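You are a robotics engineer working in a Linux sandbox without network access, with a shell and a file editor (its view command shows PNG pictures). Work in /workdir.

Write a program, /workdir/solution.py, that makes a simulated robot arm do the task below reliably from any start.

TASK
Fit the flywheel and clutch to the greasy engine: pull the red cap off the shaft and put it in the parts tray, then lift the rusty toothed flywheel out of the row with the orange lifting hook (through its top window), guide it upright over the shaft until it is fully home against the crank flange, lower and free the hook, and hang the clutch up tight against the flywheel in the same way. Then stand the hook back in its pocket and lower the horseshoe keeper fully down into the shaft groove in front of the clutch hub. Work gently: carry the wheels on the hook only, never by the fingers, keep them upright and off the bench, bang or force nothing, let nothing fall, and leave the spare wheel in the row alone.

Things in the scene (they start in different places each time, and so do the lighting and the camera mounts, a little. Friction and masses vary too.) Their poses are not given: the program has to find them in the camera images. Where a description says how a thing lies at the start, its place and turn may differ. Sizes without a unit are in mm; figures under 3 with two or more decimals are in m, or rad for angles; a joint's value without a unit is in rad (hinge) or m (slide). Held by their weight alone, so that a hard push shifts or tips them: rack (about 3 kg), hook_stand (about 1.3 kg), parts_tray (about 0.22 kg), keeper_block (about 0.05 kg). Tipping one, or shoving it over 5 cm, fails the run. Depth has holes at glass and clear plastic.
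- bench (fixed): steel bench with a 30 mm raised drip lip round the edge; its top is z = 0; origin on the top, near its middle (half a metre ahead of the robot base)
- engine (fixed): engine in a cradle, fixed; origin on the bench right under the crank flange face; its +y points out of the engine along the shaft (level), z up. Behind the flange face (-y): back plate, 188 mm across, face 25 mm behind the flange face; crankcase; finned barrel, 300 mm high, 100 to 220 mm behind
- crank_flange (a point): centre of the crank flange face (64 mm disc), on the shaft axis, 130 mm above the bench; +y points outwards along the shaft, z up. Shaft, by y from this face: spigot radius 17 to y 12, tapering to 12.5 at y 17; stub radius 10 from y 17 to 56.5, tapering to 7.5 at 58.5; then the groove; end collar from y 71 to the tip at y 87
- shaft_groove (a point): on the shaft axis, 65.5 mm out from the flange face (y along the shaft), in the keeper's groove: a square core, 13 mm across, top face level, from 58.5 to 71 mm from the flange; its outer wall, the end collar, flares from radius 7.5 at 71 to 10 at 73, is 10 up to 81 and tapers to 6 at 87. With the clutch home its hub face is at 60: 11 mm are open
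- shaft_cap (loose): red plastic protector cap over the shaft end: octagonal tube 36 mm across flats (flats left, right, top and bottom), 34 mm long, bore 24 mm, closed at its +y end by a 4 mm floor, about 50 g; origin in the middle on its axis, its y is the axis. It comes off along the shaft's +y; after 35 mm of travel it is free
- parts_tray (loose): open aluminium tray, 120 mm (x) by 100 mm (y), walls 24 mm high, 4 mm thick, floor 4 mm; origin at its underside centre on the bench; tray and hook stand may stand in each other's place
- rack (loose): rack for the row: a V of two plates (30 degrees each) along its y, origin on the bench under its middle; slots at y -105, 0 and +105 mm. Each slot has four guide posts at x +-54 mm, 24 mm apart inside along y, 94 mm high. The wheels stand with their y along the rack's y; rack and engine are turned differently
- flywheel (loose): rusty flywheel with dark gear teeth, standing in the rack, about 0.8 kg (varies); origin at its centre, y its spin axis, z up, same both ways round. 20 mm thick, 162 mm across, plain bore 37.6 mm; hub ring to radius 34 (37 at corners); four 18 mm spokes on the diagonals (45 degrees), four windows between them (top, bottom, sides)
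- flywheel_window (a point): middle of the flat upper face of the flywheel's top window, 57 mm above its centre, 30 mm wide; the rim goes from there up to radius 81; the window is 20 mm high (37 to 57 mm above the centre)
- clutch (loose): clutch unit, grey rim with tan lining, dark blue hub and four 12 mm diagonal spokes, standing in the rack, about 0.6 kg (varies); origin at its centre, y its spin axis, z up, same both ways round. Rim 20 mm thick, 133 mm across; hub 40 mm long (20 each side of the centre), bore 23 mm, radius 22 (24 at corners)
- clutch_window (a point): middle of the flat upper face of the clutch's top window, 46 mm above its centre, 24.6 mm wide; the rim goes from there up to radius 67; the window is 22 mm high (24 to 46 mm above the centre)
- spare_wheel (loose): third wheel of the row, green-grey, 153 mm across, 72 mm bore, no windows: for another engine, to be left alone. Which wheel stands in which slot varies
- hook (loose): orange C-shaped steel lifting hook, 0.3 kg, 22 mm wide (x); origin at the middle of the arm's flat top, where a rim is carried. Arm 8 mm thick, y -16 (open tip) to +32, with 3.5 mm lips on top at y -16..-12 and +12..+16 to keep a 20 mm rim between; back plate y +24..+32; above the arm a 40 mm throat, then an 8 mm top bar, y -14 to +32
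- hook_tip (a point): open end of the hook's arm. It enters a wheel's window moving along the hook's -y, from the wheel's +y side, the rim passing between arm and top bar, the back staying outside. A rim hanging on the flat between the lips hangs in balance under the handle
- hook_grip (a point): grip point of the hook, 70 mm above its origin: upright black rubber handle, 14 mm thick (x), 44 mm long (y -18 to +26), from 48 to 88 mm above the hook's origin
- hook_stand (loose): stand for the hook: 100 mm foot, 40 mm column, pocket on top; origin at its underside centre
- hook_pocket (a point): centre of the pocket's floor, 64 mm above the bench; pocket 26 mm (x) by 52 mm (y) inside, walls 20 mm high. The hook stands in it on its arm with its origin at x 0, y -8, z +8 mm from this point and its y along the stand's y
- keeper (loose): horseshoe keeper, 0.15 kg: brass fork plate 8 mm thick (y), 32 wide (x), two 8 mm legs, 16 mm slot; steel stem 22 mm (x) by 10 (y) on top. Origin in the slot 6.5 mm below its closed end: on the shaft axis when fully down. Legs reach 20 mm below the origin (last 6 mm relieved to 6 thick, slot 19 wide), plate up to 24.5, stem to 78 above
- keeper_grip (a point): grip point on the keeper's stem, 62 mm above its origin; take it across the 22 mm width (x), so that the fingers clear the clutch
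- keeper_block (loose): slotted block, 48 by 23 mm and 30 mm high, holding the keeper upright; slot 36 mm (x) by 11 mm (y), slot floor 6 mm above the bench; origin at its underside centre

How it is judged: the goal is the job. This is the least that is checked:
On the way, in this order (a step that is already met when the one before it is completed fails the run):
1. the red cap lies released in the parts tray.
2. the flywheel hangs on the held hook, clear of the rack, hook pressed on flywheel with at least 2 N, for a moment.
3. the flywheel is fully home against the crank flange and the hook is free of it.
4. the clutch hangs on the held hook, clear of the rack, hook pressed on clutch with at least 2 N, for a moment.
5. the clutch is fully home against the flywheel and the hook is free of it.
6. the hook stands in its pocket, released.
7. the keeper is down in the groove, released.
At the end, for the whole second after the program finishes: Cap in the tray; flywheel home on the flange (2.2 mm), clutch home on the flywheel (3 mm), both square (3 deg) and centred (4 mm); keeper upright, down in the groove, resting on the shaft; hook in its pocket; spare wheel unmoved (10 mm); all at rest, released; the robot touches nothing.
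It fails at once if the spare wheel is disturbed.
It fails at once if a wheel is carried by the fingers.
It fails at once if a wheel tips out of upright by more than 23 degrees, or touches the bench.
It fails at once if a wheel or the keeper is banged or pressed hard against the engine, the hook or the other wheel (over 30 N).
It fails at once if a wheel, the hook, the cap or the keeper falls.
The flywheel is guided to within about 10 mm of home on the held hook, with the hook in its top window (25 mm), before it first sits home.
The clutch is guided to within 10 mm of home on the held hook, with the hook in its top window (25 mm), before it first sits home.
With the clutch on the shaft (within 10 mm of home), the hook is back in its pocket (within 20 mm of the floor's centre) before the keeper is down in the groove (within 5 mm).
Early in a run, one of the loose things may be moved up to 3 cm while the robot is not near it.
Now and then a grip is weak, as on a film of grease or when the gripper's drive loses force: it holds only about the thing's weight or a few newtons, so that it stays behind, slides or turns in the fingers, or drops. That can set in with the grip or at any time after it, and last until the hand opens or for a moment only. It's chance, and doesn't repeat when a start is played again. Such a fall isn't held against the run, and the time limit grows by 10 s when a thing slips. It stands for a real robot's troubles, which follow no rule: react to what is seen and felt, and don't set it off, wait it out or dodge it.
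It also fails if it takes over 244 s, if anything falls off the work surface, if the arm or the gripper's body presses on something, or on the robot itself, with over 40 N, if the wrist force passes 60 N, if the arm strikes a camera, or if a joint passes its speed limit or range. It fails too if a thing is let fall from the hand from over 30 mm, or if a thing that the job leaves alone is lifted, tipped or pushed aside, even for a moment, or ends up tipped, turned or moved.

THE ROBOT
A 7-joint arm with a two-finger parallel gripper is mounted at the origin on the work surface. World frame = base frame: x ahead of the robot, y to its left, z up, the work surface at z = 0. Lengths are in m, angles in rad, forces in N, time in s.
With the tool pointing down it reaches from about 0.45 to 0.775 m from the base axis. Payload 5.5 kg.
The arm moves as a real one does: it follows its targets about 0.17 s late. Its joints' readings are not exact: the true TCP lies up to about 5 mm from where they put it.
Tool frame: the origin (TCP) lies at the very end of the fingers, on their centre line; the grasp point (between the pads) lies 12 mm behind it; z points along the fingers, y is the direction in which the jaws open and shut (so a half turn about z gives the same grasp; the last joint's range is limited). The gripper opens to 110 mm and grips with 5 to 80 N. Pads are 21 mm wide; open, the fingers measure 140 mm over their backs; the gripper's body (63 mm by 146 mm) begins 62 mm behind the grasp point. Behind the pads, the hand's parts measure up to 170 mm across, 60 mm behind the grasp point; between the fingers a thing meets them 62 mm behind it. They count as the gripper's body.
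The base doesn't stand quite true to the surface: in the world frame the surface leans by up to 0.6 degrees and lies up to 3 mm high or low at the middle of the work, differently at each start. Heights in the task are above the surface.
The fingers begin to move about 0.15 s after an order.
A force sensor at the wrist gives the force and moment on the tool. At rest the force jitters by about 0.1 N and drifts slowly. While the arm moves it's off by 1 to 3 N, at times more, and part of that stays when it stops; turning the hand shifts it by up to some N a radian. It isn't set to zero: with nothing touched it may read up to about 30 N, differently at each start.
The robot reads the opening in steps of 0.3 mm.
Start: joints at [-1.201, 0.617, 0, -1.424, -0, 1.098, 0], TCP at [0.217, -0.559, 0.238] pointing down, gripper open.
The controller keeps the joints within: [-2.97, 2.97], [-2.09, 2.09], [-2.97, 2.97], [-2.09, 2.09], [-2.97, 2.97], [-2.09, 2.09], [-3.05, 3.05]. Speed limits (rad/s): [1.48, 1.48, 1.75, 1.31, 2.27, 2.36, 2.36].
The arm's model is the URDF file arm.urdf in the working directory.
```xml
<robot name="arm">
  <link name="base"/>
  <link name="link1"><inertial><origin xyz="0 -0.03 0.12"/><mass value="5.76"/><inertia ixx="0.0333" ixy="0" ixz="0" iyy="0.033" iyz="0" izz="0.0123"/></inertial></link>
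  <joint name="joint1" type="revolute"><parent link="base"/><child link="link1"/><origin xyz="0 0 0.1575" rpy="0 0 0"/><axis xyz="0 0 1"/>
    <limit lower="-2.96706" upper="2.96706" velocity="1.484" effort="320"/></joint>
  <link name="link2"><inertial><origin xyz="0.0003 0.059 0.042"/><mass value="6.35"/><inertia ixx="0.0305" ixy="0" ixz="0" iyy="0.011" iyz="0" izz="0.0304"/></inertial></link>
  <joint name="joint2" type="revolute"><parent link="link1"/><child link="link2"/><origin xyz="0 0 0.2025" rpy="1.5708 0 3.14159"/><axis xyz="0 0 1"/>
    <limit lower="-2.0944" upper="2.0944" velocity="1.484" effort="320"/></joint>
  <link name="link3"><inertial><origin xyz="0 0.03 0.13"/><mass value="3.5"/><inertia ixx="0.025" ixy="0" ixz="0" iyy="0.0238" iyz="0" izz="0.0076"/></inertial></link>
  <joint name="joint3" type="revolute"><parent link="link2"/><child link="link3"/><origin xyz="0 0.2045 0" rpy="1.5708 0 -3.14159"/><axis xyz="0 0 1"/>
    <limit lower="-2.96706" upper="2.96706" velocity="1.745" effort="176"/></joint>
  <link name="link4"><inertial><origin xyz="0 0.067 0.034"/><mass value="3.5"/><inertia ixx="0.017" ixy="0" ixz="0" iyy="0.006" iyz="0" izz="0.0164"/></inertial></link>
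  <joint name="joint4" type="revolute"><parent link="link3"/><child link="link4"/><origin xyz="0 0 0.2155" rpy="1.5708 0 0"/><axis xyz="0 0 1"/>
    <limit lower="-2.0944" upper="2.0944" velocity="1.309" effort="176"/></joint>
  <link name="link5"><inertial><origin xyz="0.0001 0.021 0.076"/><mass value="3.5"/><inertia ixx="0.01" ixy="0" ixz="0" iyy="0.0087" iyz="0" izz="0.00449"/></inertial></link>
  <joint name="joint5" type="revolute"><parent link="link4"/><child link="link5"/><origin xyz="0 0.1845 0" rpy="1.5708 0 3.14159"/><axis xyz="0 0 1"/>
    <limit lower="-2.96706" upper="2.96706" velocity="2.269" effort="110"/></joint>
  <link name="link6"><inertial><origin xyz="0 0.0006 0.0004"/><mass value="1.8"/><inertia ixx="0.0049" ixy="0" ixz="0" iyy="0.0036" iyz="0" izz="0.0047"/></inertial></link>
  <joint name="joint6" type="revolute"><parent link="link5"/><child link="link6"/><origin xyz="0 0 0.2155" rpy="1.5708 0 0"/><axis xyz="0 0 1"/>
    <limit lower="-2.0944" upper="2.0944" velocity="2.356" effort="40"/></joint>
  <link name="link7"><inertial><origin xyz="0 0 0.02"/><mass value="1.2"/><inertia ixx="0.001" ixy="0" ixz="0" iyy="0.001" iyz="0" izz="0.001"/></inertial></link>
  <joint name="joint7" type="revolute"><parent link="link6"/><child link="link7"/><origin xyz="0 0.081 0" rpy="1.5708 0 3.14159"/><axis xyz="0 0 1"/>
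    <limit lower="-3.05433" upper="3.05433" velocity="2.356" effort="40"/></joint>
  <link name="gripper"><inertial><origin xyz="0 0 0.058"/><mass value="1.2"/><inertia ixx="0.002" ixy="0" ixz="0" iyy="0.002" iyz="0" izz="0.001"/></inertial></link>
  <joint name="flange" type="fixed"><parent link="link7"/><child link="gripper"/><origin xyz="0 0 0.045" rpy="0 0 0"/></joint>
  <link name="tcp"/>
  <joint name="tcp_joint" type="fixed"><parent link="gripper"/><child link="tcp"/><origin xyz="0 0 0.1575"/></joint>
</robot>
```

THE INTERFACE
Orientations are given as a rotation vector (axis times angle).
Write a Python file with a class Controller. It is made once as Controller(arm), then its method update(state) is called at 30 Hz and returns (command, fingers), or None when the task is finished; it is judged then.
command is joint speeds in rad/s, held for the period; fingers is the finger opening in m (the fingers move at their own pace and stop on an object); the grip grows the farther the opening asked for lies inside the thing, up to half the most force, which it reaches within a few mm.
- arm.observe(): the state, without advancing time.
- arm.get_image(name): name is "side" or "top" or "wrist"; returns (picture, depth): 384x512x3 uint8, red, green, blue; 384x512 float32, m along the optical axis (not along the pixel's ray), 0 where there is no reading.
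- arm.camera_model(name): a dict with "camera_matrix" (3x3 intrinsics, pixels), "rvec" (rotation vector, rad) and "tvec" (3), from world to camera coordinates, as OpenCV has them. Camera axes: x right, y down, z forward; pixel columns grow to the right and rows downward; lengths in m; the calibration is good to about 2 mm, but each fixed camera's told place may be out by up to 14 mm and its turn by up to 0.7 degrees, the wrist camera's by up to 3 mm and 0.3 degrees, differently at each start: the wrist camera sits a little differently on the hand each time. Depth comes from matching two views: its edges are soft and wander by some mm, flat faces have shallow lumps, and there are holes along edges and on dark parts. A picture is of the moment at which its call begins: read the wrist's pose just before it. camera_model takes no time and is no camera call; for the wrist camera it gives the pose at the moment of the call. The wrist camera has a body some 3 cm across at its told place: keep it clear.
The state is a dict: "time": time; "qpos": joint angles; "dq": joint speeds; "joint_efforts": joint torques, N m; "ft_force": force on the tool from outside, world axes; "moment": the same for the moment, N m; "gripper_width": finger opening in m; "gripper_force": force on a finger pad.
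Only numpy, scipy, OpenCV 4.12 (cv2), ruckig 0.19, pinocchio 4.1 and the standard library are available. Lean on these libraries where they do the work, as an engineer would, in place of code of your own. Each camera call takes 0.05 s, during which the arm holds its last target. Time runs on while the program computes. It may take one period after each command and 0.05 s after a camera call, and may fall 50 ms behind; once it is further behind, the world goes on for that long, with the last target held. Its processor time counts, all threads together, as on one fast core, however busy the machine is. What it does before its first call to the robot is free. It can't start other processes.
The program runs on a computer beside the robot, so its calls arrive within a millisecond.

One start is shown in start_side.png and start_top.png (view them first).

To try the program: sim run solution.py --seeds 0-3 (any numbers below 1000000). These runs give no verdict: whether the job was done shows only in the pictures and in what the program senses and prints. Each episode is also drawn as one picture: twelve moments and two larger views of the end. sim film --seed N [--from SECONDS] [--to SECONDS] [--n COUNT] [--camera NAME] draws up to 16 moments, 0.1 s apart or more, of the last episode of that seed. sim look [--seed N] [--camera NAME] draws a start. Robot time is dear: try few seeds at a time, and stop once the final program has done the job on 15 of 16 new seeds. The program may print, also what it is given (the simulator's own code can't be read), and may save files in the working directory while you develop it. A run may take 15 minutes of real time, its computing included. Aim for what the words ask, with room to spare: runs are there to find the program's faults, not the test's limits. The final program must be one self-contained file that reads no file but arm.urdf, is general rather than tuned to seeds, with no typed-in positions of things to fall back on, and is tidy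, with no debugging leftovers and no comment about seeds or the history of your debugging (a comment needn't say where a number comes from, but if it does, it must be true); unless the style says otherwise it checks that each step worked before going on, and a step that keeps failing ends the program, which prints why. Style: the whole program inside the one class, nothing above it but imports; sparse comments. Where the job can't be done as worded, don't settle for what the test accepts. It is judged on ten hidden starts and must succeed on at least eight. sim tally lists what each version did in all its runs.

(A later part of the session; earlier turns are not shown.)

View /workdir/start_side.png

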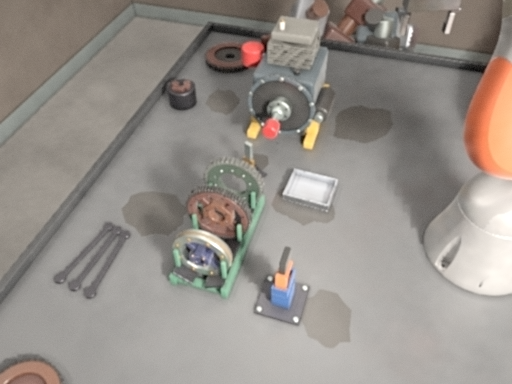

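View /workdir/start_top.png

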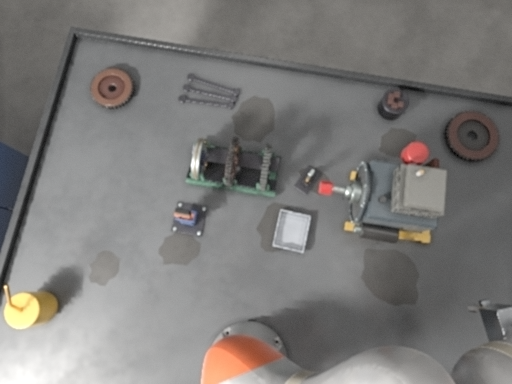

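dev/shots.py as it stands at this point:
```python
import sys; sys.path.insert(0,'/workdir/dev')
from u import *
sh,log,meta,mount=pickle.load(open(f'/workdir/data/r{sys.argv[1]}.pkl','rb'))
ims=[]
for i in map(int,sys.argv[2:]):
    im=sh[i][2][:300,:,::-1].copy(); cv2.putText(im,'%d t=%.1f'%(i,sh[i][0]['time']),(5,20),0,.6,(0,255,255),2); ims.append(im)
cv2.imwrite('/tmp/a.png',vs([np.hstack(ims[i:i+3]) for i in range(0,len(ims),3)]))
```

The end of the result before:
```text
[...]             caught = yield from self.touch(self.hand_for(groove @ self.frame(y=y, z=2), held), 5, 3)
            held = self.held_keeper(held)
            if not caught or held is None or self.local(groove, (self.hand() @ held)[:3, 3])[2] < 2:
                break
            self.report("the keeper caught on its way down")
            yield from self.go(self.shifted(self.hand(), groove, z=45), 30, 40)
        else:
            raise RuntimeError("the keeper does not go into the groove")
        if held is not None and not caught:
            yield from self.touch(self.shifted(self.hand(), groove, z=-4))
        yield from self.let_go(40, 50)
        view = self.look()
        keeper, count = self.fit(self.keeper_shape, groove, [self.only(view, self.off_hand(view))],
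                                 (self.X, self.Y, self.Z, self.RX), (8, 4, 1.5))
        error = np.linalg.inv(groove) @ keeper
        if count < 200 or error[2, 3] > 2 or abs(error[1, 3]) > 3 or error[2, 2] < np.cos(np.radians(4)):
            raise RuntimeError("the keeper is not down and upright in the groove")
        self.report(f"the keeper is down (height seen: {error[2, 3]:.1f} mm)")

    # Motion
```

```bash
cd /workdir; sim run solution.py --seeds 100-107 | grep -v -e printed
```

```text
seed 100: ran (150.73 s, 0.5 s of it while the program computed)
  peaks (forces smoothed over 0.04 s; joint_speed as a share of its limit): {'wrist_N': 11.61, 'joint_speed': 0.64}
    76 s: the flywheel is home (gap seen: -0.3 mm)
    105 s: the clutch is home (gap seen: -0.4 mm)
    149 s: the keeper is down (height seen: 0.2 mm)
    149 s: job done
seed 101: ran (171.95 s, 0.77 s of it while the program computed)
  peaks (forces smoothed over 0.04 s; joint_speed as a share of its limit): {'wrist_N': 11.34, 'joint_speed': 0.67}
    41 s: the hook has moved 8 mm in the fingers
    44 s: taking the hook: it slipped in the fingers
    85 s: the flywheel is home (gap seen: -0.7 mm)
    116 s: the clutch is home (gap seen: -0.2 mm)
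    139 s: the keeper has moved 8 mm in the fingers
    141 s: fitting the keeper: it slipped in the fingers
    171 s: the keeper is down (height seen: 0.3 mm)
    171 s: job done
seed 102: ran (159.58 s, 0.48 s of it while the program computed)
  peaks (forces smoothed over 0.04 s; joint_speed as a share of its limit): {'wrist_N': 12.33, 'joint_speed': 0.64}
    73 s: the flywheel is home (gap seen: -0.6 mm)
    105 s: the clutch is home (gap seen: -0.6 mm)
    127 s: the keeper has moved 8 mm in the fingers
    129 s: fitting the keeper: it slipped in the fingers
    158 s: the keeper is down (height seen: 0.4 mm)
    158 s: job done
seed 103: ran (147.68 s, 0.45 s of it while the program computed)
  peaks (forces smoothed over 0.04 s; joint_speed as a share of its limit): {'wrist_N': 12.68, 'joint_speed': 0.66}
    73 s: the flywheel is home (gap seen: -0.5 mm)
    104 s: the clutch is home (gap seen: -0.0 mm)
    146 s: the keeper is down (height seen: 0.4 mm)
    146 s: job done
seed 104: ran (148.84 s, 0.49 s of it while the program computed)
  peaks (forces smoothed over 0.04 s; joint_speed as a share of its limit): {'wrist_N': 11.8, 'joint_speed': 0.66}
    72 s: the flywheel is home (gap seen: 0.0 mm)
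    104 s: the clutch is home (gap seen: 0.3 mm)
    147 s: the keeper is down (height seen: 0.3 mm)
    147 s: job done
seed 105: ran (153.49 s, 0.49 s of it while the program computed)
  peaks (forces smoothed over 0.04 s; joint_speed as a share of its limit): {'wrist_N': 11.19, 'joint_speed': 0.63}
    79 s: the flywheel is home (gap seen: -0.1 mm)
    109 s: the clutch is home (gap seen: 0.3 mm)
    152 s: the keeper is down (height seen: 0.1 mm)
    152 s: job done
seed 106: ran (144.43 s, 0.53 s of it while the program computed)
  peaks (forces smoothed over 0.04 s; joint_speed as a share of its limit): {'wrist_N': 12.74, 'joint_speed': 0.63}
    72 s: the flywheel is home (gap seen: -0.3 mm)
    101 s: the clutch is home (gap seen: -0.2 mm)
    143 s: the keeper is down (height seen: 0.1 mm)
    143 s: job done
seed 107: ran (162.0 s, 0.55 s of it while the program computed)
  peaks (forces smoothed over 0.04 s; joint_speed as a share of its limit): {'wrist_N': 11.45, 'joint_speed': 0.68}
    76 s: the flywheel is home (gap seen: 0.1 mm)
    107 s: the clutch is home (gap seen: 0.2 mm)
    129 s: the keeper has moved 7 mm in the fingers
    132 s: fitting the keeper: it slipped in the fingers
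    161 s: the keeper is down (height seen: 0.4 mm)
    161 s: job done
seed 100 drawn, picture: /workdir/pics/film_61_100.png
seed 101 drawn, picture: /workdir/pics/film_61_101.png
seed 102 drawn, picture: /workdir/pics/film_61_102.png
seed 103 drawn, picture: /workdir/pics/film_61_103.png
seed 104 drawn, picture: /workdir/pics/film_61_104.png
seed 105 drawn, picture: /workdir/pics/film_61_105.png
seed 106 drawn, picture: /workdir/pics/film_61_106.png
seed 107 drawn, picture: /workdir/pics/film_61_107.png
8 run
```

```bash
cd /workdir; sim run solution.py --seeds 108-115 | grep -v -e printed
```

```bash
cd /workdir; cat > dev/ends.py <<'E'
import cv2,sys,glob,numpy as np
o=[]
for s in sys.argv[1:]:
    f=sorted(glob.glob(f'/workdir/pics/film_*_{s}.png'),key=lambda n:int(n.split('_')[1]))[-1]; im=cv2.imread(f)[675:]
    t=np.hstack([im[130:380,200:480],im[70:320,700:1180]]); cv2.putText(t,s,(5,20),0,.7,(0,255,255),2); o.append(t)
cv2.imwrite('/tmp/a.png',np.vstack([np.hstack(o[i:i+2]) for i in range(0,len(o),2)]))
E
python3 dev/ends.py 100 101 102 103 104 105 106 107
```

View /tmp/a.png

```text
seed 108: ran (173.76 s, 0.59 s of it while the program computed)
  peaks (forces smoothed over 0.04 s; joint_speed as a share of its limit): {'wrist_N': 11.55, 'joint_speed': 0.66}
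    72 s: the flywheel is home (gap seen: -0.6 mm)
    103 s: the clutch is home (gap seen: -0.2 mm)
    127 s: the keeper has moved 8 mm in the fingers
    130 s: fitting the keeper: it slipped in the fingers
    143 s: fitting the keeper: it slipped in the fingers
    172 s: the keeper is down (height seen: 0.3 mm)
    172 s: job done
seed 109: ran (143.55 s, 0.42 s of it while the program computed)
  peaks (forces smoothed over 0.04 s; joint_speed as a share of its limit): {'wrist_N': 13.19, 'joint_speed': 0.63}
    71 s: the flywheel is home (gap seen: 0.0 mm)
    100 s: the clutch is home (gap seen: 0.2 mm)
    142 s: the keeper is down (height seen: 0.5 mm)
    142 s: job done
seed 110: ran (177.67 s, 0.49 s of it while the program computed)
  peaks (forces smoothed over 0.04 s; joint_speed as a share of its limit): {'wrist_N': 12.53, 'joint_speed': 0.67}
    46 s: the hook has moved 3 mm in the fingers
    47 s: lifting the flywheel: the hook slipped in the fingers
    102 s: the flywheel is home (gap seen: -0.5 mm)
    132 s: the clutch is home (gap seen: -0.2 mm)
    176 s: the keeper is down (height seen: 0.2 mm)
    176 s: job done
seed 111: ran (149.97 s, 0.51 s of it while the program computed)
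  peaks (forces smoothed over 0.04 s; joint_speed as a share of its limit): {'wrist_N': 12.31, 'joint_speed': 0.69}
    72 s: the flywheel is home (gap seen: -0.6 mm)
    104 s: the clutch is home (gap seen: -0.3 mm)
    149 s: the keeper is down (height seen: 0.2 mm)
    149 s: job done
seed 112: ran (147.17 s, 0.47 s of it while the program computed)
  peaks (forces smoothed over 0.04 s; joint_speed as a share of its limit): {'wrist_N': 12.76, 'joint_speed': 0.63}
    73 s: the flywheel is home (gap seen: 0.2 mm)
    103 s: the clutch is home (gap seen: -0.2 mm)
    146 s: the keeper is down (height seen: 0.4 mm)
    146 s: job done
seed 113: ran (147.21 s, 0.51 s of it while the program computed)
  peaks (forces smoothed over 0.04 s; joint_speed as a share of its limit): {'wrist_N': 12.44, 'joint_speed': 0.63}
    72 s: the flywheel is home (gap seen: -0.3 mm)
    102 s: the clutch is home (gap seen: -0.1 mm)
    146 s: the keeper is down (height seen: 0.3 mm)
    146 s: job done
seed 114: ran (150.94 s, 0.44 s of it while the program computed)
  peaks (forces smoothed over 0.04 s; joint_speed as a share of its limit): {'wrist_N': 12.2, 'joint_speed': 0.69}
    74 s: the flywheel is home (gap seen: -0.6 mm)
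    105 s: the clutch is home (gap seen: -0.2 mm)
    150 s: the keeper is down (height seen: 0.4 mm)
    150 s: job done
seed 115: ran (145.63 s, 0.53 s of it while the program computed)
  peaks (forces smoothed over 0.04 s; joint_speed as a share of its limit): {'wrist_N': 11.51, 'joint_speed': 0.63}
    72 s: the flywheel is home (gap seen: -0.2 mm)
    102 s: the clutch is home (gap seen: 0.1 mm)
    144 s: the keeper is down (height seen: 0.5 mm)
    144 s: job done
seed 108 drawn, picture: /workdir/pics/film_69_108.png
seed 109 drawn, picture: /workdir/pics/film_69_109.png
seed 110 drawn, picture: /workdir/pics/film_69_110.png
seed 111 drawn, picture: /workdir/pics/film_69_111.png
seed 112 drawn, picture: /workdir/pics/film_69_112.png
seed 113 drawn, picture: /workdir/pics/film_69_113.png
seed 114 drawn, picture: /workdir/pics/film_69_114.png
seed 115 drawn, picture: /workdir/pics/film_69_115.png
8 run
```

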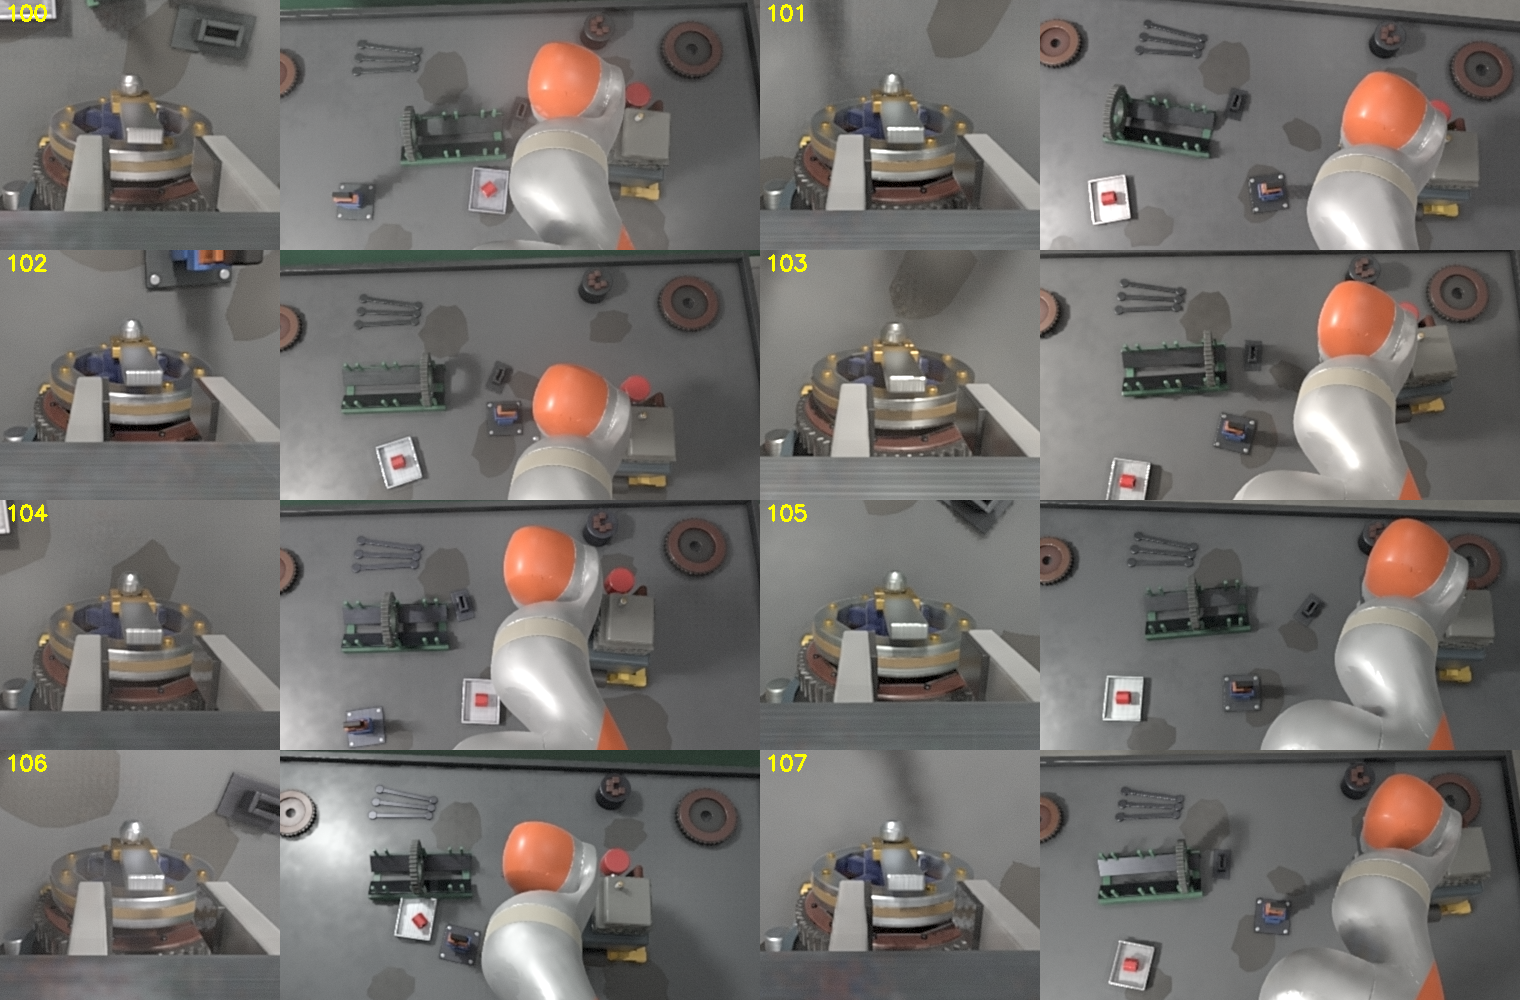

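```bash
cd /workdir; python3 dev/ends.py 108 109 110 111 112 113 114 115; sim film --seed 102 --from 125.8 --to 127.6 --n 4 --camera wrist; sim film --seed 102 --from 138 --to 140.4 --n 4 --camera wrist;  sim film --seed 108 --from 139 --to 143 --n 8 --camera wrist; sim tally; ls -t pics | head -3
```

View /tmp/a.png

```text
picture: /workdir/pics/part_2_102.png
picture: /workdir/pics/part_3_102.png
picture: /workdir/pics/part_4_108.png
version 1, dev/cap0.py: 8 runs, on seeds 0-7; peak wrist force 0 N, highest fall 0 mm, largest shift of a thing to be left alone 0 mm
version 2, dev/cap1.py: 2 runs, on seeds 3-4; peak wrist force 3 N, highest fall 0 mm, largest shift of a thing to be left alone 0 mm
version 3, dev/cap2.py: 16 runs, on seeds 4-19; peak wrist force 5 N, highest fall 0 mm, largest shift of a thing to be left alone 0 mm
version 4, dev/run.py: 6 runs, on seeds 3-7; peak wrist force 31 N, highest fall 1 mm, largest shift of a thing to be left alone 7 mm
version 5, dev/run.py: 12 runs, on seeds 5-16; peak wrist force 14 N, highest fall 1 mm, largest shift of a thing to be left alone 0 mm
version 6, dev/fault.py: 4 runs, on seeds 3,7-8; peak wrist force 17 N, highest fall 218 mm, largest shift of a thing to be left alone 0 mm
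version 7, dev/faultcap.py: 3 runs, on seeds 10-12; peak wrist force 14 N, highest fall 199 mm, largest shift of a thing to be left alone 0 mm
version 8, dev/run.py: 2 runs, on seeds 4,18; peak wrist force 12 N, highest fall 1 mm, largest shift of a thing to be left alone 18 mm
version 9, solution.py as it stands: 16 runs, on seeds 100-115; peak wrist force 13 N, highest fall 1 mm, largest shift of a thing to be left alone 2 mm
part_4_108.png
part_3_102.png
part_2_102.png
```

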